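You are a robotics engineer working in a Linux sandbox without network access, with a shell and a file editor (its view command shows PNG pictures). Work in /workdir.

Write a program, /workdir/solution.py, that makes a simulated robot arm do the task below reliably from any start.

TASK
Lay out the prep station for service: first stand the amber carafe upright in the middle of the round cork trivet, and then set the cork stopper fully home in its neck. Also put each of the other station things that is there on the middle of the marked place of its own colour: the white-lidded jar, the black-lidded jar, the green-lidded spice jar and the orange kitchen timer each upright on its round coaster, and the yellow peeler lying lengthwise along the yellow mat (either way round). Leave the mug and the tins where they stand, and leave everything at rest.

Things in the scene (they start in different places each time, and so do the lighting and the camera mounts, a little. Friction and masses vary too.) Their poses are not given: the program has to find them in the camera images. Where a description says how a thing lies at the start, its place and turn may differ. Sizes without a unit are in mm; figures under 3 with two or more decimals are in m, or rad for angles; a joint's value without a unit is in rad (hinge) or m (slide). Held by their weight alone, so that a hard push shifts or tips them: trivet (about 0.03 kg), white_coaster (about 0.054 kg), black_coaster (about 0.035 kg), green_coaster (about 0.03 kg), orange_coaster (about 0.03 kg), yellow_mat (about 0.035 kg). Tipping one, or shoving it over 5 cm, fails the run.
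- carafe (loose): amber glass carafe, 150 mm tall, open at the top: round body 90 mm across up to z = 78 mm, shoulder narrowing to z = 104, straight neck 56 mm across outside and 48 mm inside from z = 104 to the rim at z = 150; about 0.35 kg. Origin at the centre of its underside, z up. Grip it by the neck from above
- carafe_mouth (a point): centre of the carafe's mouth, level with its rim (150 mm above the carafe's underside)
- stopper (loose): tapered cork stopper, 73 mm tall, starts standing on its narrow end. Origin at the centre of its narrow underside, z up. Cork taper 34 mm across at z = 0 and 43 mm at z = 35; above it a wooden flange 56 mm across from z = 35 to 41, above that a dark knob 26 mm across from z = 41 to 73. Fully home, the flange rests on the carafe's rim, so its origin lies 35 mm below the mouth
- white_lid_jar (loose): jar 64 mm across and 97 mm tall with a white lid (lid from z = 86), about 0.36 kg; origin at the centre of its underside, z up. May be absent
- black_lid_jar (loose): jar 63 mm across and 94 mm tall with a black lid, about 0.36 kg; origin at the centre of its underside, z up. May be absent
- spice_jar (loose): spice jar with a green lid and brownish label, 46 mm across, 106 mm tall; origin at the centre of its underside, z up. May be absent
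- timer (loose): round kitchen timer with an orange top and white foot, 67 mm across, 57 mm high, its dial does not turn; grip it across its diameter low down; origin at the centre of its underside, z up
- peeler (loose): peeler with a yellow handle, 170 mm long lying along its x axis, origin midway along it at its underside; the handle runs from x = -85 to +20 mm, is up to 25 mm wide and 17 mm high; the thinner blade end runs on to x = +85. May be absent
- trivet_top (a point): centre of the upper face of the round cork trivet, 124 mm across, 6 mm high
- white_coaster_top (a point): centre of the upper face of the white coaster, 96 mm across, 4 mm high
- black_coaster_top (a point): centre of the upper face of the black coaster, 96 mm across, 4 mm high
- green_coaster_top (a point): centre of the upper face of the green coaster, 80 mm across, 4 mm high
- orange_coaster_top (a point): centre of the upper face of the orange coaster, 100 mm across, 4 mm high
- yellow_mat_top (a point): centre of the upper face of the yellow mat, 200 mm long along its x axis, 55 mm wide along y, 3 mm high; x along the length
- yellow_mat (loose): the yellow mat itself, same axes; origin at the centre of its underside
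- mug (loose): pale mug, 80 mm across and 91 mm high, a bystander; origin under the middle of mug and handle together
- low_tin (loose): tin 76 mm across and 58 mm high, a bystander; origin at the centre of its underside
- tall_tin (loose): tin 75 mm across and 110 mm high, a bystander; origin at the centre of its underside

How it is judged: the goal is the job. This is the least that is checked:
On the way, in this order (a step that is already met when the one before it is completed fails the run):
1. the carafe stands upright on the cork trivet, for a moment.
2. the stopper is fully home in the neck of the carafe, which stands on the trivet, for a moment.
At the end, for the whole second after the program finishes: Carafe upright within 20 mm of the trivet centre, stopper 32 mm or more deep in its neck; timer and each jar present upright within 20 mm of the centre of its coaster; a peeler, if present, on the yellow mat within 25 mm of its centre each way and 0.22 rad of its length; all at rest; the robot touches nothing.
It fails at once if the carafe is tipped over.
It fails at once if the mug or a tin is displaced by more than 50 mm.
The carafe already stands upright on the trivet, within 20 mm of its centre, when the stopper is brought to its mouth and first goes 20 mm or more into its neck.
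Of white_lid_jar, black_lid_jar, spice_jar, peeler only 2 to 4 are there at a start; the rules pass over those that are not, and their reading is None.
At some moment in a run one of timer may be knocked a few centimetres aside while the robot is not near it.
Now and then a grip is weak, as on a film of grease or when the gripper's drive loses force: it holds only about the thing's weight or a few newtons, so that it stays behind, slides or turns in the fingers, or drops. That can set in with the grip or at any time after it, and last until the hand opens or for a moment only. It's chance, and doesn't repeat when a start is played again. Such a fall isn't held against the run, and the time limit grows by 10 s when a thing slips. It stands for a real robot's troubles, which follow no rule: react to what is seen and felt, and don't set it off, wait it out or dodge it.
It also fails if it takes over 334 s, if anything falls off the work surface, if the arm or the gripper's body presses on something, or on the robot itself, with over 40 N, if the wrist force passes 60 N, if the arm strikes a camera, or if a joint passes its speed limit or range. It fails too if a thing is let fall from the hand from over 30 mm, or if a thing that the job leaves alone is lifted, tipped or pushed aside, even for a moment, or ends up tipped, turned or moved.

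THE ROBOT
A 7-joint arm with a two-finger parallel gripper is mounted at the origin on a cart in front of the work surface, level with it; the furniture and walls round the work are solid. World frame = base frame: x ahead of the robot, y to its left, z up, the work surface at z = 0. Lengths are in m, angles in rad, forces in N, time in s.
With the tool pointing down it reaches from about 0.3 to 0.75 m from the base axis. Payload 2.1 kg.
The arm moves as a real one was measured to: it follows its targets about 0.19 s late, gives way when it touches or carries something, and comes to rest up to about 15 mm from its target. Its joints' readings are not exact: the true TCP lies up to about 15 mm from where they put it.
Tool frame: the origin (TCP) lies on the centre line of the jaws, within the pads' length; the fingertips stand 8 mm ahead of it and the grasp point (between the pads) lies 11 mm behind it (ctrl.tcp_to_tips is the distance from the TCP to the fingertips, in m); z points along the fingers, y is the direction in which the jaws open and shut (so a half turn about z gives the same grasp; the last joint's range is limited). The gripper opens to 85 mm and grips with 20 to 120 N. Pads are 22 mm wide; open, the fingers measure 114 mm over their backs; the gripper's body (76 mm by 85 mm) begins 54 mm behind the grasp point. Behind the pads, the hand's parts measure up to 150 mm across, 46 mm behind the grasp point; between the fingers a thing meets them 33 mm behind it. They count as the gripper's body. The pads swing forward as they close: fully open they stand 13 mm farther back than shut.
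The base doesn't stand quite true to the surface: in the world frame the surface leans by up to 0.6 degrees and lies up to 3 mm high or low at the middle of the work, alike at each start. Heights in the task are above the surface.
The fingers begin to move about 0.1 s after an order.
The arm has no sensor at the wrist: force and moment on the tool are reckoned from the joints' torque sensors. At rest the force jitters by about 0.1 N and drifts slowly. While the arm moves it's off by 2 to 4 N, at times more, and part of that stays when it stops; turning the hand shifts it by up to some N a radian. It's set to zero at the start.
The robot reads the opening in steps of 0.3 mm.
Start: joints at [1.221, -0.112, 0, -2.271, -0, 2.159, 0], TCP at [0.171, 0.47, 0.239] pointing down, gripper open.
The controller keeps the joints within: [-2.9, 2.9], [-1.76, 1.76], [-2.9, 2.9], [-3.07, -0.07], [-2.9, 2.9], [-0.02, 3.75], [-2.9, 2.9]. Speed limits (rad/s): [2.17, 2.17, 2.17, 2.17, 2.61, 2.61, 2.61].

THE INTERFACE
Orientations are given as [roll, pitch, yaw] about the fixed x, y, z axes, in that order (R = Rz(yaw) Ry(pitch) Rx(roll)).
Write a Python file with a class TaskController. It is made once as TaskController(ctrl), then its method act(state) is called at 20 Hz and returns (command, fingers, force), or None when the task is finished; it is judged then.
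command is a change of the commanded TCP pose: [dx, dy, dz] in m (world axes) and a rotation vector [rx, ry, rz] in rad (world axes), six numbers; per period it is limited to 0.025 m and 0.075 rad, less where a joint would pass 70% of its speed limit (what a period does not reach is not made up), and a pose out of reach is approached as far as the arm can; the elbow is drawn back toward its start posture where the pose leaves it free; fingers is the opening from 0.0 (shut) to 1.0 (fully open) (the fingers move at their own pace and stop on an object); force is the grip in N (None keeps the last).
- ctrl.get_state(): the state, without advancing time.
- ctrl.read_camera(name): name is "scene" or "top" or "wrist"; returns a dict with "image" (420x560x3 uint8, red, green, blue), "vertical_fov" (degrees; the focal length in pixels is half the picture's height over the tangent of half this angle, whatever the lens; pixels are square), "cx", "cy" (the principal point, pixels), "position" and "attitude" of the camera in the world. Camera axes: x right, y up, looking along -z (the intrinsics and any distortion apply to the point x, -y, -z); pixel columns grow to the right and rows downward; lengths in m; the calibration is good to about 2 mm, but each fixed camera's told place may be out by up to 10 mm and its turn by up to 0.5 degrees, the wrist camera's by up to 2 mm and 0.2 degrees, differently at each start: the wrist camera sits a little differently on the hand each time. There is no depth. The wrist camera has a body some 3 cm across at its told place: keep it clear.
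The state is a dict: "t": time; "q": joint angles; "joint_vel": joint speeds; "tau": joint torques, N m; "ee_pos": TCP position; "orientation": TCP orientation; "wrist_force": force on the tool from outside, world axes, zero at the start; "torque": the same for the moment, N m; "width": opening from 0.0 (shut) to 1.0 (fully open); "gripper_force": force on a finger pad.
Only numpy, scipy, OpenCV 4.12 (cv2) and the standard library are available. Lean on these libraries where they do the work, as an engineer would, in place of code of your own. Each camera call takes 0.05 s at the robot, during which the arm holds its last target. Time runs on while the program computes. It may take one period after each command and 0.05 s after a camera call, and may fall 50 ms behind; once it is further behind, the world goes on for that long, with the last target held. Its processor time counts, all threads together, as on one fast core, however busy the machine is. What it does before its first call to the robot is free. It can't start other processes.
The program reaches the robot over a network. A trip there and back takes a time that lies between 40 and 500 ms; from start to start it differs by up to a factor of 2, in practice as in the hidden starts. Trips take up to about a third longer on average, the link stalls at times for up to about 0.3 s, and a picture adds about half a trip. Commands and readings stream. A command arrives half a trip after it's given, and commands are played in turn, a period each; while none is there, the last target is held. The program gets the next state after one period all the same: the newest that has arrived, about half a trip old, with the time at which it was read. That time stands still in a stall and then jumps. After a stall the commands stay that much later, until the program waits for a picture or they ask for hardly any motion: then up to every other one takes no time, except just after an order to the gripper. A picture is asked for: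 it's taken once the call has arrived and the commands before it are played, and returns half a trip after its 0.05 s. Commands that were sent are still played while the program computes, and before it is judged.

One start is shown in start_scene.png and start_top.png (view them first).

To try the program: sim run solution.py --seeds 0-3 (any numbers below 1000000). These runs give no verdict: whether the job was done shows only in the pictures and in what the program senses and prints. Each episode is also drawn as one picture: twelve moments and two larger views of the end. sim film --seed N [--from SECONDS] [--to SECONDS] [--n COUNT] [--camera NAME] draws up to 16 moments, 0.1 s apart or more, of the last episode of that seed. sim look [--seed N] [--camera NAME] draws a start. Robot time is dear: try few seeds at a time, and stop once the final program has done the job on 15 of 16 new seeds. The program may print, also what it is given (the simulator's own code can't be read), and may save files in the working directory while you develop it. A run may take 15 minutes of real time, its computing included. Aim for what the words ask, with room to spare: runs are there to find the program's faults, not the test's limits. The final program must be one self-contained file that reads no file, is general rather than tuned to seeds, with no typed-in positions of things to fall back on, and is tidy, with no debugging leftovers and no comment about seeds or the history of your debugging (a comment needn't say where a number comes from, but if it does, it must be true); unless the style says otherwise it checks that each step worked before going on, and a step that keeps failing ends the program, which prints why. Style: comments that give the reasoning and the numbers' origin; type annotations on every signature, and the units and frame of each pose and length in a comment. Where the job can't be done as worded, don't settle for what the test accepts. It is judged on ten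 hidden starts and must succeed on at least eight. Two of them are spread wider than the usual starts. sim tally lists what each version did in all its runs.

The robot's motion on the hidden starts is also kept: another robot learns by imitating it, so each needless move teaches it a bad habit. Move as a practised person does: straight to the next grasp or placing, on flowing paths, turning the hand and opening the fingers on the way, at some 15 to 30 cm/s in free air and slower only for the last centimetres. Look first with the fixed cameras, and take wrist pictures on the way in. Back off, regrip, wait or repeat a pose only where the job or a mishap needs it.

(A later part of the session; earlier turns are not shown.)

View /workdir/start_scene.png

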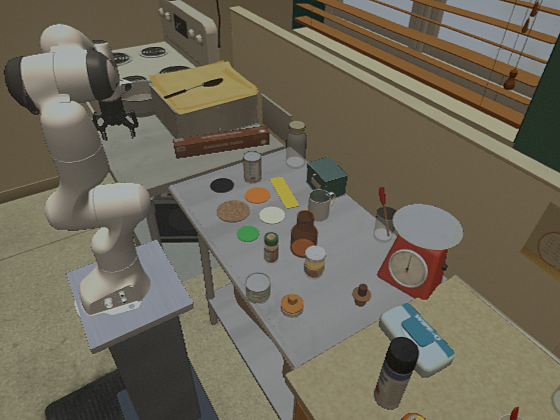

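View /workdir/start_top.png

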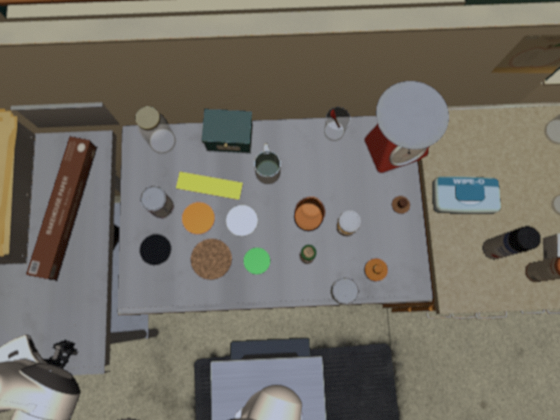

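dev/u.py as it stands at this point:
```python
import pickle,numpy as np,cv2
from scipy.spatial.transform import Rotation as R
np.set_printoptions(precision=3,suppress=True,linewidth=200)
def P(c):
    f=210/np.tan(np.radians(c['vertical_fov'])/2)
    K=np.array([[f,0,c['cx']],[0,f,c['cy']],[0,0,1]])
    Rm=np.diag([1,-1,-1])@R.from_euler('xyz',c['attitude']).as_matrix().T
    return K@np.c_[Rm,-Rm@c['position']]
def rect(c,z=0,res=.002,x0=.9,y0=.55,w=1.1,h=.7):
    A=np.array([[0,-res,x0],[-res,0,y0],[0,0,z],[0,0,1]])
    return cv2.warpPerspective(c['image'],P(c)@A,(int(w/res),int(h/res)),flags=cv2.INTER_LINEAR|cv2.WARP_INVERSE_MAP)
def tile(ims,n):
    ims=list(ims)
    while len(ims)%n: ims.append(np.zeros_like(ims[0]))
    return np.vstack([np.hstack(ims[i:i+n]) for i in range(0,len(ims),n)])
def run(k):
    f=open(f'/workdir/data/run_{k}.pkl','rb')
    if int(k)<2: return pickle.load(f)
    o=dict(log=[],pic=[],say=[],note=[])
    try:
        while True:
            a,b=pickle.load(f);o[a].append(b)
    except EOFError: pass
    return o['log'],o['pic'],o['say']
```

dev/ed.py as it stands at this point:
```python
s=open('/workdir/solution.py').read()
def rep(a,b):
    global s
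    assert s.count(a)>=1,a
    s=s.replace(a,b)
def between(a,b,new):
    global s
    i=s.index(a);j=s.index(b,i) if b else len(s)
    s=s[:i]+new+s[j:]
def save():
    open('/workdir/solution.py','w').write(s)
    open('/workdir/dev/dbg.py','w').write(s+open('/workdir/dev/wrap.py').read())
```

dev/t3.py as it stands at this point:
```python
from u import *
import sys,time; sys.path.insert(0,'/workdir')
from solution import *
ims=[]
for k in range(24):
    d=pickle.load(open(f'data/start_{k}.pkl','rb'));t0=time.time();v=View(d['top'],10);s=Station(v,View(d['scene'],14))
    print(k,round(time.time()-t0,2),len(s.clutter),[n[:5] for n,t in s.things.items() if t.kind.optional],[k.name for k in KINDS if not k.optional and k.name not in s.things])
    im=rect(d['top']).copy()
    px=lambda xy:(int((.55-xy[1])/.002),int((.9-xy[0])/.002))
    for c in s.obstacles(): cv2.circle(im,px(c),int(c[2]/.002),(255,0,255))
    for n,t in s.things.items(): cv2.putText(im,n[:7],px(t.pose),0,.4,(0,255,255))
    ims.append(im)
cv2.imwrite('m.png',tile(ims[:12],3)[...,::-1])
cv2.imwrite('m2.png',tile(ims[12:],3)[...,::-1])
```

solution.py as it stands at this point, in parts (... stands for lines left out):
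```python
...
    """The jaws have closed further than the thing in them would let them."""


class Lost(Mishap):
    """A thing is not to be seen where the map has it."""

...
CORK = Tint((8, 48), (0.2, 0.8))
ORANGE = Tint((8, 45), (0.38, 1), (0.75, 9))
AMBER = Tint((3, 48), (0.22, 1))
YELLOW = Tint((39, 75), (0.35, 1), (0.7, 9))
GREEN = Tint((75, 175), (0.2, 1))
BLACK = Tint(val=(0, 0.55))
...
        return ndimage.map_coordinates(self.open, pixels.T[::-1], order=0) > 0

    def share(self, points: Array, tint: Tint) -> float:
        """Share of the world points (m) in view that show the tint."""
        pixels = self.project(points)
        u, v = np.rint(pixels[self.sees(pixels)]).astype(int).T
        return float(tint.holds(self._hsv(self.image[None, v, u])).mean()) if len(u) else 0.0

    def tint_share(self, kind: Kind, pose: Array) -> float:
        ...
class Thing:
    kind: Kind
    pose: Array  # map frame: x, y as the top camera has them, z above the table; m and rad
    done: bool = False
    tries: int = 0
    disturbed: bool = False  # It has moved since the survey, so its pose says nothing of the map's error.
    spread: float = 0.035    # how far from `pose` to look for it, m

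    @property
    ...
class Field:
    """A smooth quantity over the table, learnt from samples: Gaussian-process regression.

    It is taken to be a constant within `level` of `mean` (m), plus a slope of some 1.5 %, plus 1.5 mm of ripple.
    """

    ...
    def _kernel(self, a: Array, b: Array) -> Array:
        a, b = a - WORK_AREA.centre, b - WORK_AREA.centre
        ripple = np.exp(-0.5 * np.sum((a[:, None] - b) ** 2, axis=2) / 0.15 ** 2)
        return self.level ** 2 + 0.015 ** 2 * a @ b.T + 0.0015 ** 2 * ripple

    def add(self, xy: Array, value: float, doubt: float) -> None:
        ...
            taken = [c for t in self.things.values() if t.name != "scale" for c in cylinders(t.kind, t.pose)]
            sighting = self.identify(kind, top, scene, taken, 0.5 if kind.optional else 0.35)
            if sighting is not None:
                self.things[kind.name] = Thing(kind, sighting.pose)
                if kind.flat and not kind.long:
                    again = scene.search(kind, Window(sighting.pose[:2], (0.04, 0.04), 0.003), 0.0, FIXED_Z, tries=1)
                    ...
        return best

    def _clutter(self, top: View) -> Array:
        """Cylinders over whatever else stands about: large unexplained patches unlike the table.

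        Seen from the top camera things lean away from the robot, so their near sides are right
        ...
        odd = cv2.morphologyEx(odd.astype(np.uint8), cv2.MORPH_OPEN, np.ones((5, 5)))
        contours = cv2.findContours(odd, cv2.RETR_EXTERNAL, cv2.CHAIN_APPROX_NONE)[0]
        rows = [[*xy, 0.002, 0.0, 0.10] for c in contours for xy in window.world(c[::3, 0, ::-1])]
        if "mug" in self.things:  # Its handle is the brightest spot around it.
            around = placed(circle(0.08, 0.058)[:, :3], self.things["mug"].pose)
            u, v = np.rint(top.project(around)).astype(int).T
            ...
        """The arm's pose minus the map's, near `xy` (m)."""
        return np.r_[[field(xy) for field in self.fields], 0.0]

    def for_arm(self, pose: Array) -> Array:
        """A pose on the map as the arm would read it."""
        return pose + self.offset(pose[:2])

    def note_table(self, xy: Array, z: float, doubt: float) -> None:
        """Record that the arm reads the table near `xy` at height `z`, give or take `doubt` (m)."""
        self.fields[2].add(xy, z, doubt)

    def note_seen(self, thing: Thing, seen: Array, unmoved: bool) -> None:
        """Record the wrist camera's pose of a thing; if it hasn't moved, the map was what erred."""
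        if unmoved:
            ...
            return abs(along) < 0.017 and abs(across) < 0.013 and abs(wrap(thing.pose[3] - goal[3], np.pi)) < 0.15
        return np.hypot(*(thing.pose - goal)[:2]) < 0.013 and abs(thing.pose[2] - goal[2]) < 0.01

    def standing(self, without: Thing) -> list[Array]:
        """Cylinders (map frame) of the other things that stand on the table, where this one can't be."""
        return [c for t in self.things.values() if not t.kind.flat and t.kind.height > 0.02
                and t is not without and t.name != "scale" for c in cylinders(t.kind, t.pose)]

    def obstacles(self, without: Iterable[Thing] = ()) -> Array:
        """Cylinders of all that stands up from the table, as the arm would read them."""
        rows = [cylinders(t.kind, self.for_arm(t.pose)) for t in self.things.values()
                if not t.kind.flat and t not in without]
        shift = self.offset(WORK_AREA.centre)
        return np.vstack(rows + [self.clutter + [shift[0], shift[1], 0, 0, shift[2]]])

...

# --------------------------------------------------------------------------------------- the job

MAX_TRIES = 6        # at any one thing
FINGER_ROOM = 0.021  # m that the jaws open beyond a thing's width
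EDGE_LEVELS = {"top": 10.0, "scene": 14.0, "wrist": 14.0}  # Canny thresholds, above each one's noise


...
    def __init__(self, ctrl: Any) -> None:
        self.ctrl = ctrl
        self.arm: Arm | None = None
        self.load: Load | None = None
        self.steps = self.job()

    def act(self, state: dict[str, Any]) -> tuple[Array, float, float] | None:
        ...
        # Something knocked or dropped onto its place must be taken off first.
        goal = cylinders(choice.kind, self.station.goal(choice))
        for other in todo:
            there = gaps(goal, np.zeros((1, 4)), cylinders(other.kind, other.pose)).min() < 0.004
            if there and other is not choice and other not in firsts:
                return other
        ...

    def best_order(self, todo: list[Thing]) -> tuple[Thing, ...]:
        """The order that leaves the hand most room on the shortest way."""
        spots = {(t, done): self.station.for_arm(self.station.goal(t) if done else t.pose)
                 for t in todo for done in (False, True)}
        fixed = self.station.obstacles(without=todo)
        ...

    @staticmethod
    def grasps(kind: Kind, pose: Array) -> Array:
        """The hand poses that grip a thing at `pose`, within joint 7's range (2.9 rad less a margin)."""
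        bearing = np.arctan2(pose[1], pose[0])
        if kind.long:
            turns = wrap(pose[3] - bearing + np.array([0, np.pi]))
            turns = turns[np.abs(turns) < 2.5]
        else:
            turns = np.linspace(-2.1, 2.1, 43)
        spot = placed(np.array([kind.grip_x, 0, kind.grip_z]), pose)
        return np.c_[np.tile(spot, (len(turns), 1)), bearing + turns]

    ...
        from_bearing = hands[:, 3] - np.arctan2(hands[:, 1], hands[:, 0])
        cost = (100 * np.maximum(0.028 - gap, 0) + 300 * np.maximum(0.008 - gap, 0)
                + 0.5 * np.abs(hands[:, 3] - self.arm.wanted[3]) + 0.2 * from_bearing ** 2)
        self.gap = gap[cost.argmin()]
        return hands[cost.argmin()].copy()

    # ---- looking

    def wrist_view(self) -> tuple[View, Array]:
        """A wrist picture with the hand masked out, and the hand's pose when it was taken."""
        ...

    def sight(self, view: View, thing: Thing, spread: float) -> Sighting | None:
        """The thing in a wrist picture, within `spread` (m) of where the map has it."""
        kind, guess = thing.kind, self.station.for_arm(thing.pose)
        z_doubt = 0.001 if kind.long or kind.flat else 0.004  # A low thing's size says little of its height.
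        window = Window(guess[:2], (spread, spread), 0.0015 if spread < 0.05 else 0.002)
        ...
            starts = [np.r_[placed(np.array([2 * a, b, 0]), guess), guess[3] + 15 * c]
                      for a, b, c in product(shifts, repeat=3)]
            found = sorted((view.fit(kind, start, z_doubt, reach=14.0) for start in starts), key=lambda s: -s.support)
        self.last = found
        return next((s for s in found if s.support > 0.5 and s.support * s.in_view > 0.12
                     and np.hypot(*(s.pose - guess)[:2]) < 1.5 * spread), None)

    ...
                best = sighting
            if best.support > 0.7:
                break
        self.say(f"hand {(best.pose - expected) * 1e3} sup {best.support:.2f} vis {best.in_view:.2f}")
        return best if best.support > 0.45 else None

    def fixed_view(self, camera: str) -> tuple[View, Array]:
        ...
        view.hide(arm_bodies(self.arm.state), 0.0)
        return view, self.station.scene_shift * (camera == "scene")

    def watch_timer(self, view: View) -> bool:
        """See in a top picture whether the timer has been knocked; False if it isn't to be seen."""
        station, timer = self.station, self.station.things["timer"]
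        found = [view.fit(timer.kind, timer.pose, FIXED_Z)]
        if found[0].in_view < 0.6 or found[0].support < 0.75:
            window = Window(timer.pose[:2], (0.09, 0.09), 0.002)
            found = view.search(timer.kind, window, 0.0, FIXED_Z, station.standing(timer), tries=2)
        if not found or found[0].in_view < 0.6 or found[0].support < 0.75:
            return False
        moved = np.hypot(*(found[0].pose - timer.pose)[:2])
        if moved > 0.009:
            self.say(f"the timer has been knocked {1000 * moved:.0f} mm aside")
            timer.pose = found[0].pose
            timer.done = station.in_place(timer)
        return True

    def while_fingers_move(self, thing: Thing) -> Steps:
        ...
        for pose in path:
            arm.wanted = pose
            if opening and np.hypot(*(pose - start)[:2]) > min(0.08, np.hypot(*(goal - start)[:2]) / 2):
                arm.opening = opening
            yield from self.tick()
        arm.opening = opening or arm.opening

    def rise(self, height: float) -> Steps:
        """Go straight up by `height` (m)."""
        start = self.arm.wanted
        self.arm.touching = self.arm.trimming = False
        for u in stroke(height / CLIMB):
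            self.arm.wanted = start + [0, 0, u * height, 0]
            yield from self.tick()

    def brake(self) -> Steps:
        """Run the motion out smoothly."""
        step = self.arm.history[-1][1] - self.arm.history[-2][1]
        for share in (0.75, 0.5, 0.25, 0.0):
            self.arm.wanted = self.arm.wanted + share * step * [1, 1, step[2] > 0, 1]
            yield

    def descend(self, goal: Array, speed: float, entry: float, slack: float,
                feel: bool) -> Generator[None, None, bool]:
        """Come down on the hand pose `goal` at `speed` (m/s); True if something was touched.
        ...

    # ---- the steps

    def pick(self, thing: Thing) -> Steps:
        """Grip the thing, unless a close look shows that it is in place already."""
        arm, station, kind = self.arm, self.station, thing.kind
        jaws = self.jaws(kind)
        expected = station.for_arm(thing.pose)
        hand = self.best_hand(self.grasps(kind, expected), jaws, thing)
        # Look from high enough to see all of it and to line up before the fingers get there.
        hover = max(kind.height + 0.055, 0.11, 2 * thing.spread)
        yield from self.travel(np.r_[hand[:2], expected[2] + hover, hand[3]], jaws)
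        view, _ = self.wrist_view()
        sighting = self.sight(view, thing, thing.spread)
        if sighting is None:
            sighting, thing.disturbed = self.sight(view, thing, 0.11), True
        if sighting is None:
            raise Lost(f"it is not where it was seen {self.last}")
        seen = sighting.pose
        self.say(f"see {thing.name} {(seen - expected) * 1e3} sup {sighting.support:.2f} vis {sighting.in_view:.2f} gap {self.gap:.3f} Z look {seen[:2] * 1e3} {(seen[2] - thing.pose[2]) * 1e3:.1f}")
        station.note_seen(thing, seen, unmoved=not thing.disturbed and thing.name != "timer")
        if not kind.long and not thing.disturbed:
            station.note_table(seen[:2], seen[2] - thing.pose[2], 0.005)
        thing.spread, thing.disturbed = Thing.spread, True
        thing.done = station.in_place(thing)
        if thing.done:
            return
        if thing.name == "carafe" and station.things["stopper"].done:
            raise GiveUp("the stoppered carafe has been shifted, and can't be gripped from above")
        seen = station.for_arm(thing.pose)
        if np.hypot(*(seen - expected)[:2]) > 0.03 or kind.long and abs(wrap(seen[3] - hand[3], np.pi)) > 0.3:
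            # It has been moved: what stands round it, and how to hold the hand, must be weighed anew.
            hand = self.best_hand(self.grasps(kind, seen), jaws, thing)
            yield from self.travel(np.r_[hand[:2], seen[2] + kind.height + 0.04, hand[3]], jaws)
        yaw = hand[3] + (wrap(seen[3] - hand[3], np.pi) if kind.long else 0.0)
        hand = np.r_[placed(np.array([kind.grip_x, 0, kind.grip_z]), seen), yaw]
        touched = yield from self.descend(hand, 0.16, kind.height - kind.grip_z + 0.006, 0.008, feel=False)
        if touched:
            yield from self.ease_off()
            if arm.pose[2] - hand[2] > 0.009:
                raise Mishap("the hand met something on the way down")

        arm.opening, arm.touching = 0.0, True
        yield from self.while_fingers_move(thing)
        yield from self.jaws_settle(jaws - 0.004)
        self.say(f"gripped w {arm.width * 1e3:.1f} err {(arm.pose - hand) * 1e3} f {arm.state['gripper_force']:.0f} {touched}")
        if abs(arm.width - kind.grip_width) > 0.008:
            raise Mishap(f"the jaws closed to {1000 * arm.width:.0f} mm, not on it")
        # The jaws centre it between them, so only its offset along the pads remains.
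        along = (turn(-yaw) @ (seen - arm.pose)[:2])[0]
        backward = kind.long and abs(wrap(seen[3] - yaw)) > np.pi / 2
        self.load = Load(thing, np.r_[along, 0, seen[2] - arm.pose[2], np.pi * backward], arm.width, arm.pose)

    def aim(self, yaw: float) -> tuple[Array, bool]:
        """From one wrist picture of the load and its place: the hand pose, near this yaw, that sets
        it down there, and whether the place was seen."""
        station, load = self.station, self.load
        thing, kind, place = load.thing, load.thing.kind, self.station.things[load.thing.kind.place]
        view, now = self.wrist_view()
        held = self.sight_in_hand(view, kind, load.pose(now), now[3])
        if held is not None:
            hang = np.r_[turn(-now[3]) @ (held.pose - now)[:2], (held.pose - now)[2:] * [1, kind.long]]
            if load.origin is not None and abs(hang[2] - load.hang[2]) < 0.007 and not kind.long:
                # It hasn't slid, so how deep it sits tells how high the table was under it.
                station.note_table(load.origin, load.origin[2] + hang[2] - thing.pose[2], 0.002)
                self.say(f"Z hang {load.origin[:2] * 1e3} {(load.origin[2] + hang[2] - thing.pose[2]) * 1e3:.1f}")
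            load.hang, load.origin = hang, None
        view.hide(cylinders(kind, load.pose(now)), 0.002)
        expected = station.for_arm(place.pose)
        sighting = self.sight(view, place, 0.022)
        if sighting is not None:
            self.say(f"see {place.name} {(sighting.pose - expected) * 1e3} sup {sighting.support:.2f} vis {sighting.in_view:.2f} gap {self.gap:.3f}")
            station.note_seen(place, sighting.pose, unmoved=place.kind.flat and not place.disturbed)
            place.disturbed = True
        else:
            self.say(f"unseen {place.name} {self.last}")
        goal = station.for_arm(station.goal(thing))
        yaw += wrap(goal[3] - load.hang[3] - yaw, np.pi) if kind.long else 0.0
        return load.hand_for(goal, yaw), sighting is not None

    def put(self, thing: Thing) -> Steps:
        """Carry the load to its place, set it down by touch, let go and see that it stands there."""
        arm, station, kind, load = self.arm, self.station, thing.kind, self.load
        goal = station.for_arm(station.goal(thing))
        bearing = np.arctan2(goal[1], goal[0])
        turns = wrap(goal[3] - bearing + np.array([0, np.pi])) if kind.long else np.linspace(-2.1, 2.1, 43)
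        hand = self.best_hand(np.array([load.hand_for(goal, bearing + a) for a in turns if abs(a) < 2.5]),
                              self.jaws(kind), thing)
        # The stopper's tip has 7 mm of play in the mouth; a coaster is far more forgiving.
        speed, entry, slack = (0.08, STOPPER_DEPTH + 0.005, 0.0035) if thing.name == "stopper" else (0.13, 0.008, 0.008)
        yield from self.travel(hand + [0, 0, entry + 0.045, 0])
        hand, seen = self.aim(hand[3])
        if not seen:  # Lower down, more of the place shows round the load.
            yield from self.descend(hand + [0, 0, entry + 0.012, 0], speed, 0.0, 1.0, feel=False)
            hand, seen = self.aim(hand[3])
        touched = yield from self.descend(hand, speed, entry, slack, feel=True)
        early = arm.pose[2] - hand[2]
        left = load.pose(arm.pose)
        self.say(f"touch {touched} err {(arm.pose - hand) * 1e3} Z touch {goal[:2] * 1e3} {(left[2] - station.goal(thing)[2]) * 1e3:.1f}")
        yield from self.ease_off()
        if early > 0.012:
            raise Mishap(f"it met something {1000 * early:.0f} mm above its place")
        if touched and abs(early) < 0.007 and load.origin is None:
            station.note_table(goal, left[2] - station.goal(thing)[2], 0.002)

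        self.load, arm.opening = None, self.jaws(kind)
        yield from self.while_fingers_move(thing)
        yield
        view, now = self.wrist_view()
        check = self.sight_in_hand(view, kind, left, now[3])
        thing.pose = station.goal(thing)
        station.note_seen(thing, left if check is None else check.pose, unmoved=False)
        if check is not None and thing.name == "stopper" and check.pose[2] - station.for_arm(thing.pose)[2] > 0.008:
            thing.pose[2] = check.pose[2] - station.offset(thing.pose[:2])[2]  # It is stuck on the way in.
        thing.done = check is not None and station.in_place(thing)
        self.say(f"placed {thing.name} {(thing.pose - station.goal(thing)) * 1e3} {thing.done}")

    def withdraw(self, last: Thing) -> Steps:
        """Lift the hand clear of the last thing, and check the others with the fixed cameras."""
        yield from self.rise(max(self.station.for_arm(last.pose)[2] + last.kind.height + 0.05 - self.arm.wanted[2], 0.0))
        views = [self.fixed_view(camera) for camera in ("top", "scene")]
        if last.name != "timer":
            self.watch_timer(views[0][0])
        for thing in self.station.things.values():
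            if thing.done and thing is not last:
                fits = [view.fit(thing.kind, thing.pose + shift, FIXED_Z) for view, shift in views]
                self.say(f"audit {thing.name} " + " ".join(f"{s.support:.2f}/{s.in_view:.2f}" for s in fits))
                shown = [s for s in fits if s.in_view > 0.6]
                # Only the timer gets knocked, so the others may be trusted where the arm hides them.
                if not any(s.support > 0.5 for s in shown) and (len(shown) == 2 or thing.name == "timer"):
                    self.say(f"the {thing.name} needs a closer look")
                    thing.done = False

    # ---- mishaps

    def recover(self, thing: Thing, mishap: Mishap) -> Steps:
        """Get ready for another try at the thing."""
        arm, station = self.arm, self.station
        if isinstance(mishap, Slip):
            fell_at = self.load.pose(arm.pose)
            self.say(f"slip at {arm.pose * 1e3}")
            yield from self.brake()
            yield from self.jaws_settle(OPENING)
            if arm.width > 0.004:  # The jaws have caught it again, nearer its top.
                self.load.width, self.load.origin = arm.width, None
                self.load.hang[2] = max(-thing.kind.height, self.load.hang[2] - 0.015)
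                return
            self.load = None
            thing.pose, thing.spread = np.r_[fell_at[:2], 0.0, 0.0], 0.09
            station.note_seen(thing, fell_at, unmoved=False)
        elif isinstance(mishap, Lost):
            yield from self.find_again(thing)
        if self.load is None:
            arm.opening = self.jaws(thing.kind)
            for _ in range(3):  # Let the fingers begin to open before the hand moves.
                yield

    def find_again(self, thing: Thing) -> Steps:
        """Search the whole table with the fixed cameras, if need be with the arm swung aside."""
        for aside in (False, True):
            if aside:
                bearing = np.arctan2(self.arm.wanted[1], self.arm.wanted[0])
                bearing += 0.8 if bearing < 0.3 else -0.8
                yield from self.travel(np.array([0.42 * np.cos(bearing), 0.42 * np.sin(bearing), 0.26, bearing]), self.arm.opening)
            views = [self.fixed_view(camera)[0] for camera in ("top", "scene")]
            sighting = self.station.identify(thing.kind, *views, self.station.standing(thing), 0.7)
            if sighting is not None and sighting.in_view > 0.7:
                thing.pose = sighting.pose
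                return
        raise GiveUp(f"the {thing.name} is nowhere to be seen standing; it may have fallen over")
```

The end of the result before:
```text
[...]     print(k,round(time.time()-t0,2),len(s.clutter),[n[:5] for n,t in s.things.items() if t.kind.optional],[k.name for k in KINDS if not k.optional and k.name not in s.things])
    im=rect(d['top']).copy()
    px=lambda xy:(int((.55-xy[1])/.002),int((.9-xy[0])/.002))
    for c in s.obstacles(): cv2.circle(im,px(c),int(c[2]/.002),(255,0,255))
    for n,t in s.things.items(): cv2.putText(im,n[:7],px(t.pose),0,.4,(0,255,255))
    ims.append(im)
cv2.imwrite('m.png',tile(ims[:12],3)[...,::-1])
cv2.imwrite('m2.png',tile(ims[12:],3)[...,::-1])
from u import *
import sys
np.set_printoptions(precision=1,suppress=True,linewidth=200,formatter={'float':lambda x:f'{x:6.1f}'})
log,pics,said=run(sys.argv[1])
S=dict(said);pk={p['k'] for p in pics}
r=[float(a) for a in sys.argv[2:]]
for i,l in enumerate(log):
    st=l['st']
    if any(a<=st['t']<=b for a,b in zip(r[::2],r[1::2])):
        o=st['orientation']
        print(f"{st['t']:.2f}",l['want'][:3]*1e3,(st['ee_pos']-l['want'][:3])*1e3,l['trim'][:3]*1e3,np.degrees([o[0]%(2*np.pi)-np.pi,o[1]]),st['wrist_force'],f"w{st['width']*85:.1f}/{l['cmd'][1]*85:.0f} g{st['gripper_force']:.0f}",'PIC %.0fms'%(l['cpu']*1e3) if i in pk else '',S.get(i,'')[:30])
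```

```bash
cd /workdir; sed -n 1082,1122p solution.py; sim tally; sim --help
```

View /workdir/start_top.png

```text
                limit = np.sqrt(CREEP ** 2 + 2 * 0.35 * max(above - (0.005 if feel else 0.002), 0))
            pace = min(pace + 0.6 * PERIOD, speed, limit)
            z = max(arm.wanted[2] - pace * PERIOD, bottom)
            arm.wanted = start + (goal - start) * line_up[min(n, len(line_up) - 1)]
            arm.wanted[2] = z
            yield from self.tick()
            if arm.state["t"] == before["t"]:
                continue  # The link has stalled: no news.
            sinking = (before["ee_pos"][2] - arm.pose[2]) / (arm.state["t"] - before["t"])
            before = arm.state
            height = arm.pose[2] - goal[2]
            arm.touching = feel and height < 0.01
            # The force is off by a few N while the arm moves, so judge by its rise, and by the stop.
            forces.append(arm.state["wrist_force"][2])
            push = min(forces[-2:]) - np.median(forces[:14])
            if len(forces) > 4 and (push > 9.0 or push > (2.5 if arm.touching else 4.5) and sinking < 0.012):
                arm.touching = True
                return True
            waited = waited + 1 if arm.wanted[2] <= bottom else 0
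            if not feel and waited and (height < 0.009 and aside < 0.007 or waited > 16):
                return False
            if feel and waited > 5:
                if bottom < goal[2] - 0.01:
                    return False
                bottom = goal[2] - 0.025  # The arm gives some 2 mm a newton, so this presses gently.
        return False

    def jaws_settle(self, below: float) -> Steps:
        """Wait until the closing jaws, having passed the opening `below` (m), have come to a stop."""
        for _ in range(25):
            before = self.arm.state
            yield
            still = (before["width"] - self.arm.state["width"]) * OPENING < 0.0007
            if self.arm.state["t"] > before["t"] and still and self.arm.width < below:
                return

    def ease_off(self) -> Steps:
        """Stop pressing: bring the wanted height back to where the touch held the hand."""
        excess = self.arm.pose[2] - self.arm.wanted[2]
        for _ in range(2):
            self.arm.wanted = self.arm.wanted + [0, 0, max(excess, 0) / 2, 0]
version 1, dev/probe.py: 2 runs, on seeds 0-1; peak wrist force 0 N, highest fall 0 mm, largest shift of a thing to be left alone 0 mm
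version 2, dev/probe2.py: 1 runs, on seeds 3; peak wrist force 1 N, highest fall 0 mm, largest shift of a thing to be left alone 0 mm
version 3, dev/probe.py: 22 runs, on seeds 2-23; peak wrist force 0 N, highest fall 0 mm, largest shift of a thing to be left alone 0 mm
version 4, dev/dbg.py: 1 runs, on seeds 3; peak wrist force 17 N, highest fall 0 mm, largest shift of a thing to be left alone 0 mm
version 5, dev/dbg.py: 3 runs, on seeds 10-12; peak wrist force 20 N, highest fall 0 mm, largest shift of a thing to be left alone 0 mm
version 6, dev/dbg.py: 4 runs, on seeds 10-13; peak wrist force 22 N, highest fall 0 mm, largest shift of a thing to be left alone 0 mm
version 7, dev/dbg.py: 4 runs, on seeds 11,14-16; peak wrist force 20 N, highest fall 0 mm, largest shift of a thing to be left alone 0 mm
The program as it stands hasn't run.
usage: sim [-h] {run,look,film,tally} ...

positional arguments:
  {run,look,film,tally}

options:
  -h, --help            show this help message and exit
```

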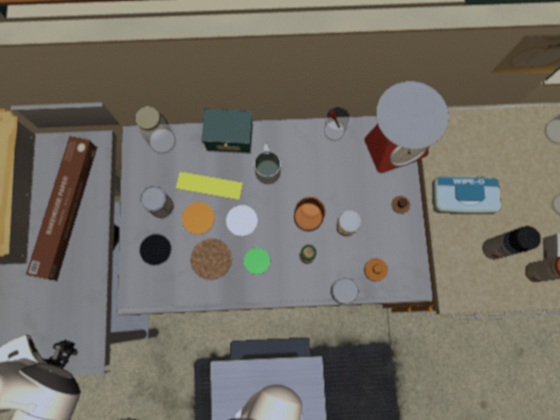

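```bash
cd /workdir; PYTHONPATH=dev python3 - <<'E'
from u import *
import itertools,glob
print(sorted(glob.glob('data/run_*')))
for k in (6,7,8,9):
    log,pics,said=run(k)
    for n,g in itertools.groupby(log,key=lambda l:l['load']):
        if n:
            f=np.array([l['st']['gripper_force'] for l in g]); print(k,n,len(f),f[:4].round(),'min',f[3:].min().round(1),'med',np.median(f).round(1))
E
```

```text
Traceback (most recent call last):
  File "<stdin>", line 1, in <module>
  File "/workdir/dev/u.py", line 1, in <module>
    import pickle,numpy as np,cv2
ModuleNotFoundError: No module named 'cv2'
```

```bash
cd /workdir; echo $PYTHONPATH; python3 - <<'E'
import sys; sys.path.insert(0,'dev')
from u import *
import itertools,glob
print(sorted(glob.glob('data/run_*')))
for k in (6,7,8,9):
    log,pics,said=run(k)
    for n,g in itertools.groupby(log,key=lambda l:l['load']):
        if n:
            f=np.array([l['st']['gripper_force'] for l in g]); print(k,n,len(f),f[:4].round(),'min',f[3:].min().round(1),'med',np.median(f).round(1))
E
```

```text
['data/run_0.pkl', 'data/run_1.pkl', 'data/run_2.pkl', 'data/run_3.pkl', 'data/run_4.pkl', 'data/run_5.pkl', 'data/run_6.pkl', 'data/run_7.pkl', 'data/run_8.pkl', 'data/run_9.pkl']
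6 carafe 77 [35. 35. 35. 36.] min 35.0 med 35.0
6 stopper 76 [30. 30. 30. 30.] min 30.0 med 30.0
6 white-lidded jar 77 [34. 34. 34. 34.] min 33.7 med 33.7
6 peeler 75 [31. 31. 31. 31.] min 30.8 med 30.8
6 black-lidded jar 57 [34. 34. 34. 34.] min 34.0 med 34.0
6 timer 84 [34. 34. 35. 35.] min 34.5 med 34.5
7 carafe 87 [34. 34. 34. 34.] min 33.5 med 33.5
7 stopper 105 [30. 30. 30. 30.] min 30.1 med 30.1
7 peeler 60 [30. 30. 30. 30.] min 30.3 med 30.3
7 black-lidded jar 25 [35. 34. 34. 34.] min 0.0 med 14.6
7 black-lidded jar 84 [35. 34. 34. 34.] min 33.8 med 33.8
7 white-lidded jar 48 [34. 34. 34. 34.] min 33.6 med 33.6
7 spice jar 68 [31. 31. 31. 31.] min 30.9 med 31.0
7 timer 74 [34. 34. 34. 34.] min 33.8 med 33.9
8 carafe 109 [34. 34. 34. 34.] min 33.8 med 33.8
8 stopper 146 [30. 30. 30. 30.] min 30.2 med 30.3
8 spice jar 75 [32. 32. 32. 32.] min 31.5 med 31.6
8 white-lidded jar 89 [34. 34. 34. 34.] min 33.8 med 33.8
8 peeler 72 [29. 30. 30. 30.] min 29.4 med 29.4
8 black-lidded jar 61 [34. 34. 34. 34.] min 33.7 med 33.7
8 timer 47 [34. 34. 35. 35.] min 34.4 med 34.4
9 carafe 102 [35. 36. 35. 36.] min 35.3 med 35.4
9 stopper 103 [30. 30. 30. 30.] min 30.0 med 30.0
9 black-lidded jar 72 [35. 34. 34. 34.] min 33.9 med 34.0
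9 white-lidded jar 45 [34. 34. 34. 34.] min 34.1 med 34.1
9 timer 74 [34. 34. 34. 35.] min 34.4 med 34.5
```

```bash
cd /workdir; cp solution.py dev/v4.py; cd dev; python3 - <<'E'
from ed import *
rep('''class Lost(Mishap):''','''class WeakGrip(Mishap):
    """The pads press far less than they were ordered to."""


class Lost(Mishap):''')
rep("YELLOW = Tint((39, 75)","YELLOW = Tint((37, 75)")
rep('''        """Share of the world points (m) in view that show the tint."""''','''        """Share of the world points (m) in view that show the tint; 1 if too few are in view to tell."""''')
rep(".mean()) if len(u) else 0.0",".mean()) if len(u) >= 8 else 1.0")
rep('''    done: bool = False
    tries: int = 0
''','''    fix: Array | None = None  # xy as the wrist camera last had it, in the arm's readings, m
    done: bool = False
    checked: bool = False     # The last check of the station has already had it looked at closely.
    tries: int = 0
''')
rep('''    disturbed: bool = False  # It has moved since the survey, so its pose says nothing of the map's error.
    spread: float = 0.035    # how far''','''    surveyed: bool = True     # `pose` is still the survey's, so a close look tells the map's error.
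    spread: float = 0.035     # how far''')
rep("plus a slope of some 1.5 %, plus 1.5 mm of ripple.","plus a slope of some 1.2 %\n    (camera tilt, joint offsets and the table's lean), plus 1.5 mm of ripple.")
rep("0.015 ** 2 * a @ b.T","0.012 ** 2 * a @ b.T")
between('''        """Cylinders over whatever else stands about''','''        if "mug" in self.things''','''        """Cylinders (map frame) along the borders of whatever else is there: patches unlike the table.

        Seen from the top camera things lean away from the robot, so their near sides are right
        when cast on the table.  Heights are from pictures: boxes and bottles, which stand out
        strongly, reach 0.10 m; the counter beside the table, which is only a little browner, 0.04 m.
        """
        top.hide(np.vstack([cylinders(t.kind, t.pose) for t in self.things.values() if t.name != "scale"]), 0.012)
        window = Window(WORK_AREA.centre, (WORK_AREA.half[0], 0.6), 0.005)
        hsv, seen = top.colours(window, 0.0)
        rows = []
        for least_sat, most_val, height in ((0.45, 0.55, 0.10), (0.25, 0.0, 0.04)):
            odd = ((hsv[..., 1] > least_sat) | (hsv[..., 2] < most_val)) & seen
            odd = cv2.morphologyEx(odd.astype(np.uint8), cv2.MORPH_OPEN, np.ones((5, 5)))
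            for contour in cv2.findContours(odd, cv2.RETR_LIST, cv2.CHAIN_APPROX_NONE)[0]:
                rows += [[x, y, 0.002, 0.0, height] for x, y in window.world(contour[::4, 0, ::-1])
                         if x > 0.3 and abs(y) < 0.58 and np.hypot(x, y) < REACH + 0.12]
''')
between('''    def for_arm(self''','''    def note_table''','''    def locate(self, thing: Thing) -> Array:
        """The thing's pose as the arm would read it (m, rad).  A close look beats the map."""
        pose = thing.pose + self.offset(thing.pose[:2])
        return pose if thing.fix is None else np.r_[thing.fix, pose[2:]]

''')
between('''    def note_seen(self''','''    def standing(self''','''    def note_seen(self, thing: Thing, seen: Array) -> None:
        """Record a thing's pose in the arm's readings (m, rad); if it hasn't moved, the map was what erred."""
        if thing.surveyed:
            for axis in (0, 1):  # The top camera places a tall thing less well: it looks aslant.
                self.fields[axis].add(thing.pose, seen[axis] - thing.pose[axis], 0.002 + 0.015 * thing.kind.height)
        else:
            thing.pose[:2] = (seen - self.offset(seen[:2]))[:2]
        thing.pose[3] = seen[3] * thing.kind.long
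        thing.fix, thing.surveyed = seen[:2].copy(), False

    def seat(self, thing: Thing) -> float:
        """The height (m) above the table of the thing's underside when it is in place."""
        place = self.things[thing.kind.place]
        return place.pose[2] + place.kind.height - (STOPPER_DEPTH if thing.name == "stopper" else 0.0)

    def goal(self, thing: Thing) -> Array:
        """The pose that the thing is to have, as the arm would read it (m, rad)."""
        place = self.things[thing.kind.place]
        return self.locate(place) + [0, 0, self.seat(thing) - place.pose[2], 0]

    def in_place(self, thing: Thing) -> bool:
        """Whether it is on the middle of its place, with a third of the allowance to spare."""
        goal = self.goal(thing)
        off = self.locate(thing) - goal
        if thing.kind.long:
            along, across = turn(-goal[3]) @ off[:2]
            return abs(along) < 0.017 and abs(across) < 0.013 and abs(wrap(off[3], np.pi)) < 0.15
        return np.hypot(*off[:2]) < 0.013 and abs(off[2]) < 0.008

''')
between('''    def obstacles(self''','''        shift = self.offset(WORK''','''    def obstacles(self, without: Sequence[Thing] = (), flats: bool = False) -> Array:
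        """Cylinders, as the arm would read them, of all that stands up; with `flats`, the places too."""
        rows = [cylinders(t.kind, self.locate(t)) for t in self.things.values()
                if (flats or not t.kind.flat) and t not in without]
''')
rep("self.things[kind.name] = Thing(kind, sighting.pose)",'''# The timer may be knocked before the wrist camera gets to it.
                self.things[kind.name] = Thing(kind, sighting.pose, surveyed=kind.name != "timer")''')
rep("MAX_TRIES = 6 ","MAX_TRIES = 8 ")
rep('''        self.load: Load | None = None
''','''        self.station: Station | None = None
        self.load: Load | None = None
        self.tcp_in_camera = np.zeros(3)  # wrist camera's frame, m
        self.tool_in_camera = Rotation.identity()
''')
rep("cylinders(other.kind, other.pose)).min()","cylinders(other.kind, self.station.locate(other))).min()")
rep("self.station.for_arm(self.station.goal(t) if done else t.pose)","self.station.goal(t) if done else self.station.locate(t)")
rep("        self.gap = gap[cost.argmin()]\n","")
rep("thing.kind, self.station.for_arm(thing.pose)","thing.kind, self.station.locate(thing)")
rep("        self.last = found\n","")
between('''        self.say(f"hand {(best''','''        return best if''','')
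rep('''            timer.pose = found[0].pose
''','''            timer.pose, timer.fix = np.r_[found[0].pose[:2], timer.pose[2:]], None
''')
rep('''    def watch_timer(self, view: View) -> bool:
        """See in a top picture whether the timer has been knocked; False if it isn't to be seen."""''','''    def watch_timer(self, view: View) -> None:
        """See in a top picture whether the timer has been knocked, unless it is hidden."""''')
rep('''found[0].support < 0.75:
            return False''','''found[0].support < 0.75:
            return''')
rep('''            timer.done = station.in_place(timer)
        return True
''','''            timer.done = station.in_place(timer)
''')
rep('''                arm.opening = opening
            yield from self.tick()
''','''                arm.opening = opening
            yield from self.tick()
            # A sound grip reads within a few N of the order.  Near the goal, going on is quickest.
            weak = load and arm.state["gripper_force"] < 0.7 * GRIP_FORCE
            if weak and np.hypot(*(goal - pose)[:2]) > 0.06 and self.free_spot() is not None:
                raise WeakGrip("the grip has gone weak")
''')
between('''    def brake(self)''','''    def descend(''','''    def brake(self) -> Steps:
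        """Stop rising or sinking, and run the level motion out smoothly."""
        step = (self.arm.history[-1][1] - self.arm.history[-2][1]) * [1, 1, 0, 1]
        for share in (0.7, 0.4, 0.1):
            self.arm.wanted = self.arm.wanted + share * step
            yield

''')
rep('''    # ---- looking
''','''    def free_spot(self) -> Array | None:
        """The nearest hand pose (m, rad) that sets the load down on bare table, if there is one close by."""
        load, station, now = self.load, self.station, self.arm.wanted
        shifts = np.array(sorted(product(np.linspace(-0.03, 0.03, 5), repeat=2), key=np.linalg.norm))
        level = station.offset(now[:2])[2] - load.hang[2]
        hands = np.c_[now[:2] + shifts, np.tile([level, now[3]], (len(shifts), 1))]
        bare = gaps(cylinders(load.thing.kind, load.hang), hands, station.obstacles([load.thing], flats=True))
        clear = room(hand_parts(self.jaws(load.thing.kind)), hands, station.obstacles([load.thing]))
        on_table = (hands[:, 0] > 0.36) & (np.abs(hands[:, 1]) < 0.46)
        free = hands[(bare.min(axis=(1, 2)) > 0.012) & (clear > 0.012) & on_table]
        return free[0] if len(free) else None

    # ---- looking
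''')
between('''    def pick(self''',None,'''    def pick(self, thing: Thing) -> Steps:
        """Grip the thing, unless a close look shows that it is in place already."""
        arm, station, kind = self.arm, self.station, thing.kind
        jaws = self.jaws(kind)
        expected = station.locate(thing)
        hand = self.best_hand(self.grasps(kind, expected), jaws, thing)
        # Look from high enough to see all of it and to line up before the fingers get there.
        hover = max(kind.height + 0.055, 0.11, 2 * thing.spread)
        yield from self.travel(np.r_[hand[:2], expected[2] + hover, hand[3]], jaws)
        view, _ = self.wrist_view()
        sighting = self.sight(view, thing, thing.spread)
        if sighting is None:
            sighting, thing.surveyed = self.sight(view, thing, 0.11), False
        if sighting is None:
            raise Lost("it is not where it was last seen")
        if thing.surveyed and not kind.long:
            station.note_table(sighting.pose[:2], sighting.pose[2] - thing.pose[2], 0.005)
        station.note_seen(thing, sighting.pose)
        thing.spread, thing.done = Thing.spread, station.in_place(thing)
        if thing.done:
            return
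        if thing.name == "carafe" and station.things["stopper"].done:
            raise GiveUp("the stoppered carafe has been shifted, and can't be gripped from above")
        seen = station.locate(thing)
        if np.hypot(*(seen - expected)[:2]) > 0.03 or kind.long and abs(wrap(seen[3] - hand[3], np.pi)) > 0.3:
            # It has been moved: what stands round it, and how to hold the hand, must be weighed anew.
            hand = self.best_hand(self.grasps(kind, seen), jaws, thing)
            yield from self.travel(np.r_[hand[:2], seen[2] + kind.height + 0.04, hand[3]], jaws)
        yaw = hand[3] + (wrap(seen[3] - hand[3], np.pi) if kind.long else 0.0)
        hand = np.r_[placed(np.array([kind.grip_x, 0, kind.grip_z]), seen), yaw]
        touched = yield from self.descend(hand, 0.16, kind.height - kind.grip_z + 0.006, 0.008, feel=False)
        if touched:
            yield from self.ease_off()
            if arm.pose[2] - hand[2] > 0.009:
                raise Mishap("the hand met something on the way down")

        arm.opening, arm.touching = 0.0, True
        yield from self.while_fingers_move(thing)
        yield from self.jaws_settle(jaws - 0.004)
        if abs(arm.width - kind.grip_width) > 0.008:
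            raise Mishap(f"the jaws closed to {1000 * arm.width:.0f} mm, not on it")
        # The jaws centre it between them, so only its offset along the pads remains.
        along = (turn(-yaw) @ (seen - arm.pose)[:2])[0]
        backward = kind.long and abs(wrap(seen[3] - yaw)) > np.pi / 2
        self.load = Load(thing, np.r_[along, 0, seen[2] - arm.pose[2], np.pi * backward], arm.width, arm.pose)

    def aim(self, yaw: float) -> Array:
        """The hand pose, near this yaw (rad), that sets the load down on its place.

        One wrist picture shows both, so the camera's own error all but cancels.
        """
        station, load = self.station, self.load
        thing, kind, place = load.thing, load.thing.kind, self.station.things[load.thing.kind.place]
        view, now = self.wrist_view()
        held = self.sight_in_hand(view, kind, load.pose(now), now[3])
        if held is not None:
            hang = np.r_[turn(-now[3]) @ (held.pose - now)[:2], (held.pose - now)[2:] * [1, kind.long]]
            if load.origin is not None and abs(hang[2] - load.hang[2]) < 0.007 and not kind.long:
                # It hasn't slid, so how deep it sits tells how high the table was under it.
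                station.note_table(load.origin, load.origin[2] + hang[2] - thing.pose[2], 0.002)
            load.hang, load.origin = hang, None
        view.hide(cylinders(kind, load.pose(now)), 0.002)
        sighting = self.sight(view, place, 0.022) or self.sight(view, place, 0.06)
        if sighting is not None and place.kind.flat:
            station.note_seen(place, sighting.pose)
        elif sighting is not None and sighting.support > 0.65:
            # The stopper hides much of the carafe's mouth, which showed whole when the carafe was
            # let go.  The two looks count alike, unless this one plainly shows that it has moved.
            known = station.locate(place)
            moved = sighting.support > 0.8 and np.hypot(*(sighting.pose - known)[:2]) > 0.006
            station.note_seen(place, sighting.pose if moved else (sighting.pose + known) / 2)
        goal = station.goal(thing)
        yaw += wrap(goal[3] - load.hang[3] - yaw, np.pi) if kind.long else 0.0
        return load.hand_for(goal, yaw)

    def put(self, thing: Thing) -> Steps:
        """Carry the load to its place, set it down by touch and let go."""
        arm, station, kind, load = self.arm, self.station, thing.kind, self.load
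        goal = station.goal(thing)
        bearing = np.arctan2(goal[1], goal[0])
        turns = wrap(goal[3] - bearing + np.array([0, np.pi])) if kind.long else HAND_TURNS
        hand = self.best_hand(np.array([load.hand_for(goal, bearing + a) for a in turns if abs(a) < MOST_TURN]),
                              self.jaws(kind), thing)
        speed, entry, slack = 0.13, 0.008, 0.008  # see descend()
        if thing.name == "stopper":  # Its tip has 7 mm of play in the mouth; a coaster is far more forgiving.
            speed, entry, slack = 0.08, STOPPER_DEPTH + 0.005, 0.0035
        try:
            yield from self.travel(hand + [0, 0, entry + 0.045, 0])
        except WeakGrip as weak:
            self.say(f"{thing.name}: {weak}; setting it down to grip it anew")
            yield from self.set_aside()
            return
        hand = self.aim(hand[3])
        if station.things[kind.place].fix is None:  # Lower down, more of the place shows round the load.
            yield from self.descend(hand + [0, 0, entry + 0.012, 0], speed, 0.0, 1.0, feel=False)
            hand = self.aim(hand[3])
        touched = yield from self.descend(hand, speed, entry, slack, feel=True)
        early, left = arm.pose[2] - hand[2], load.pose(arm.pose)
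        yield from self.ease_off()
        if early > 0.012:
            raise Mishap(f"it met something {1000 * early:.0f} mm above its place")
        if touched and abs(early) < 0.007 and load.origin is None:
            station.note_table(goal, left[2] - station.seat(thing), 0.002)
        seen = yield from self.let_go(left, station.seat(thing))
        thing.done = seen and station.in_place(thing)
        self.say(f"the {thing.name} is in place" if thing.done else f"the {thing.name} needs another look")

    def let_go(self, left: Array, seat: float) -> Generator[None, None, bool]:
        """Open the jaws on the load, set down at the pose `left` and `seat` (m) above the table.

        True if a wrist picture then shows it standing between them.
        """
        station, thing = self.station, self.load.thing
        self.load, self.arm.opening = None, self.jaws(thing.kind)
        yield from self.while_fingers_move(thing)
        yield
        view, now = self.wrist_view()
        check = self.sight_in_hand(view, thing.kind, left, now[3])
        seen = left if check is None else check.pose
        height = seen[2] - station.offset(seen[:2])[2]
        stuck = thing.name == "stopper" and seat > 0 and height > seat + 0.008  # on its way into the neck
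        thing.pose[2] = height if stuck else seat
        station.note_seen(thing, seen)
        return check is not None

    def withdraw(self, last: Thing) -> Steps:
        """Lift the hand clear of the last thing, and check the others with the fixed cameras."""
        clear = self.station.locate(last)[2] + last.kind.height + 0.05
        yield from self.rise(max(clear - self.arm.wanted[2], 0.0))
        views = [self.fixed_view(camera) for camera in ("top", "scene")]
        if last.name != "timer":
            self.watch_timer(views[0][0])
        for thing in self.station.things.values():
            if thing.done and not thing.checked and thing is not last:
                fits = [view.fit(thing.kind, thing.pose + shift, FIXED_Z) for view, shift in views]
                shown = [s for s in fits if s.in_view > 0.6]
                # Only the timer gets knocked, so the others may be trusted where the arm hides them.
                if not any(s.support > 0.5 for s in shown) and (len(shown) == 2 or thing.name == "timer"):
                    self.say(f"the {thing.name} needs a closer look")
                    thing.done, thing.checked = False, True

    # ---- mishaps

    def set_aside(self) -> Steps:
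        """Stand the load on the bare table before it drops out of a weak grip."""
        spot = self.free_spot()
        yield from self.brake()
        yield from self.descend(spot, CLIMB, 0.008, 0.01, feel=True)
        left = self.load.pose(self.arm.pose)
        yield from self.ease_off()
        yield from self.let_go(left, 0.0)

    def recover(self, thing: Thing, mishap: Mishap) -> Steps:
        """Get ready for another try at the thing."""
        arm = self.arm
        if isinstance(mishap, Slip):
            fell_at = self.load.pose(arm.pose)
            yield from self.brake()
            yield from self.jaws_settle(OPENING)
            if arm.width > 0.004:  # The jaws have caught it again, nearer its top.
                self.load.width, self.load.origin = arm.width, None
                self.load.hang[2] = max(-thing.kind.height, self.load.hang[2] - 0.015)
                return
            self.load = None
            thing.pose[2], thing.spread = 0.0, 0.09
            self.station.note_seen(thing, fell_at)
        elif isinstance(mishap, Lost):
            yield from self.find_again(thing)
        if self.load is None:
            arm.opening = self.jaws(thing.kind)
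            for _ in range(3):  # Let the fingers begin to open before the hand moves.
                yield

    def find_again(self, thing: Thing) -> Steps:
        """Search the whole table with the fixed cameras, if need be with the arm swung aside."""
        for aside in (False, True):
            if aside:
                bearing = np.arctan2(self.arm.wanted[1], self.arm.wanted[0])
                bearing += 0.8 if bearing < 0.3 else -0.8
                out_of_sight = np.r_[turn(bearing) @ [0.42, 0], 0.26, bearing]  # hand pose, folded in and high
                yield from self.travel(out_of_sight, self.arm.opening)
            views = [self.fixed_view(camera)[0] for camera in ("top", "scene")]
            sighting = self.station.identify(thing.kind, *views, self.station.standing(thing), 0.7)
            if sighting is not None and sighting.in_view > 0.7:
                thing.pose, thing.fix = sighting.pose, None
                return
        raise GiveUp(f"the {thing.name} is nowhere to be seen standing; it may have fallen over")
''')
rep('''        """The hand poses that grip a thing at `pose`, within joint 7's range (2.9 rad less a margin)."""''','''        """The hand poses (m, rad) that grip a thing at `pose`, within joint 7's range."""''')
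rep("turns[np.abs(turns) < 2.5]","turns[np.abs(turns) < MOST_TURN]")
rep("turns = np.linspace(-2.1, 2.1, 43)\n","turns = HAND_TURNS\n")
rep('''EDGE_LEVELS = {''','''MOST_TURN = 2.5      # rad of the hand from the arm's bearing: joint 7's 2.9 less a margin
HAND_TURNS = np.linspace(-2.1, 2.1, 43)  # rad from the bearing; the choice for a round thing
EDGE_LEVELS = {''')
save()
E
cd ..; grep -n "for_arm\|disturbed\|unmoved" solution.py; python3 dev/t3.py
```

```text
0 1.1 105 ['black', 'white'] []
1 1.08 75 ['black', 'spice', 'white', 'peele'] []
2 1.09 118 ['black', 'spice', 'white', 'peele'] []
3 1.09 96 ['black', 'spice', 'white'] []
4 1.03 143 ['black', 'white'] []
5 1.08 108 ['black', 'white', 'peele'] []
6 0.96 79 ['spice', 'peele'] []
7 0.96 71 ['black', 'peele'] []
8 0.94 104 ['black', 'spice', 'white'] []
9 1.0 81 ['black', 'white'] []
10 1.05 104 ['black', 'spice', 'white', 'peele'] []
11 0.99 114 ['black', 'spice', 'white', 'peele'] []
12 0.97 88 ['black', 'spice', 'white', 'peele'] []
13 1.0 104 ['black', 'white', 'peele'] []
14 0.98 103 ['black', 'white'] []
15 1.0 65 ['black', 'spice', 'white', 'peele'] []
16 0.95 113 ['black', 'white', 'peele'] []
17 0.94 108 ['black', 'spice', 'white', 'peele'] []
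18 1.03 98 ['black', 'spice', 'white', 'peele'] []
19 1.03 103 ['black', 'spice', 'white', 'peele'] []
20 0.97 51 ['black', 'white'] []
21 1.0 64 ['black', 'spice', 'white'] []
22 0.96 107 ['black', 'spice', 'white', 'peele'] []
23 0.97 97 ['black', 'spice', 'peele'] []
```

View /workdir/m.png

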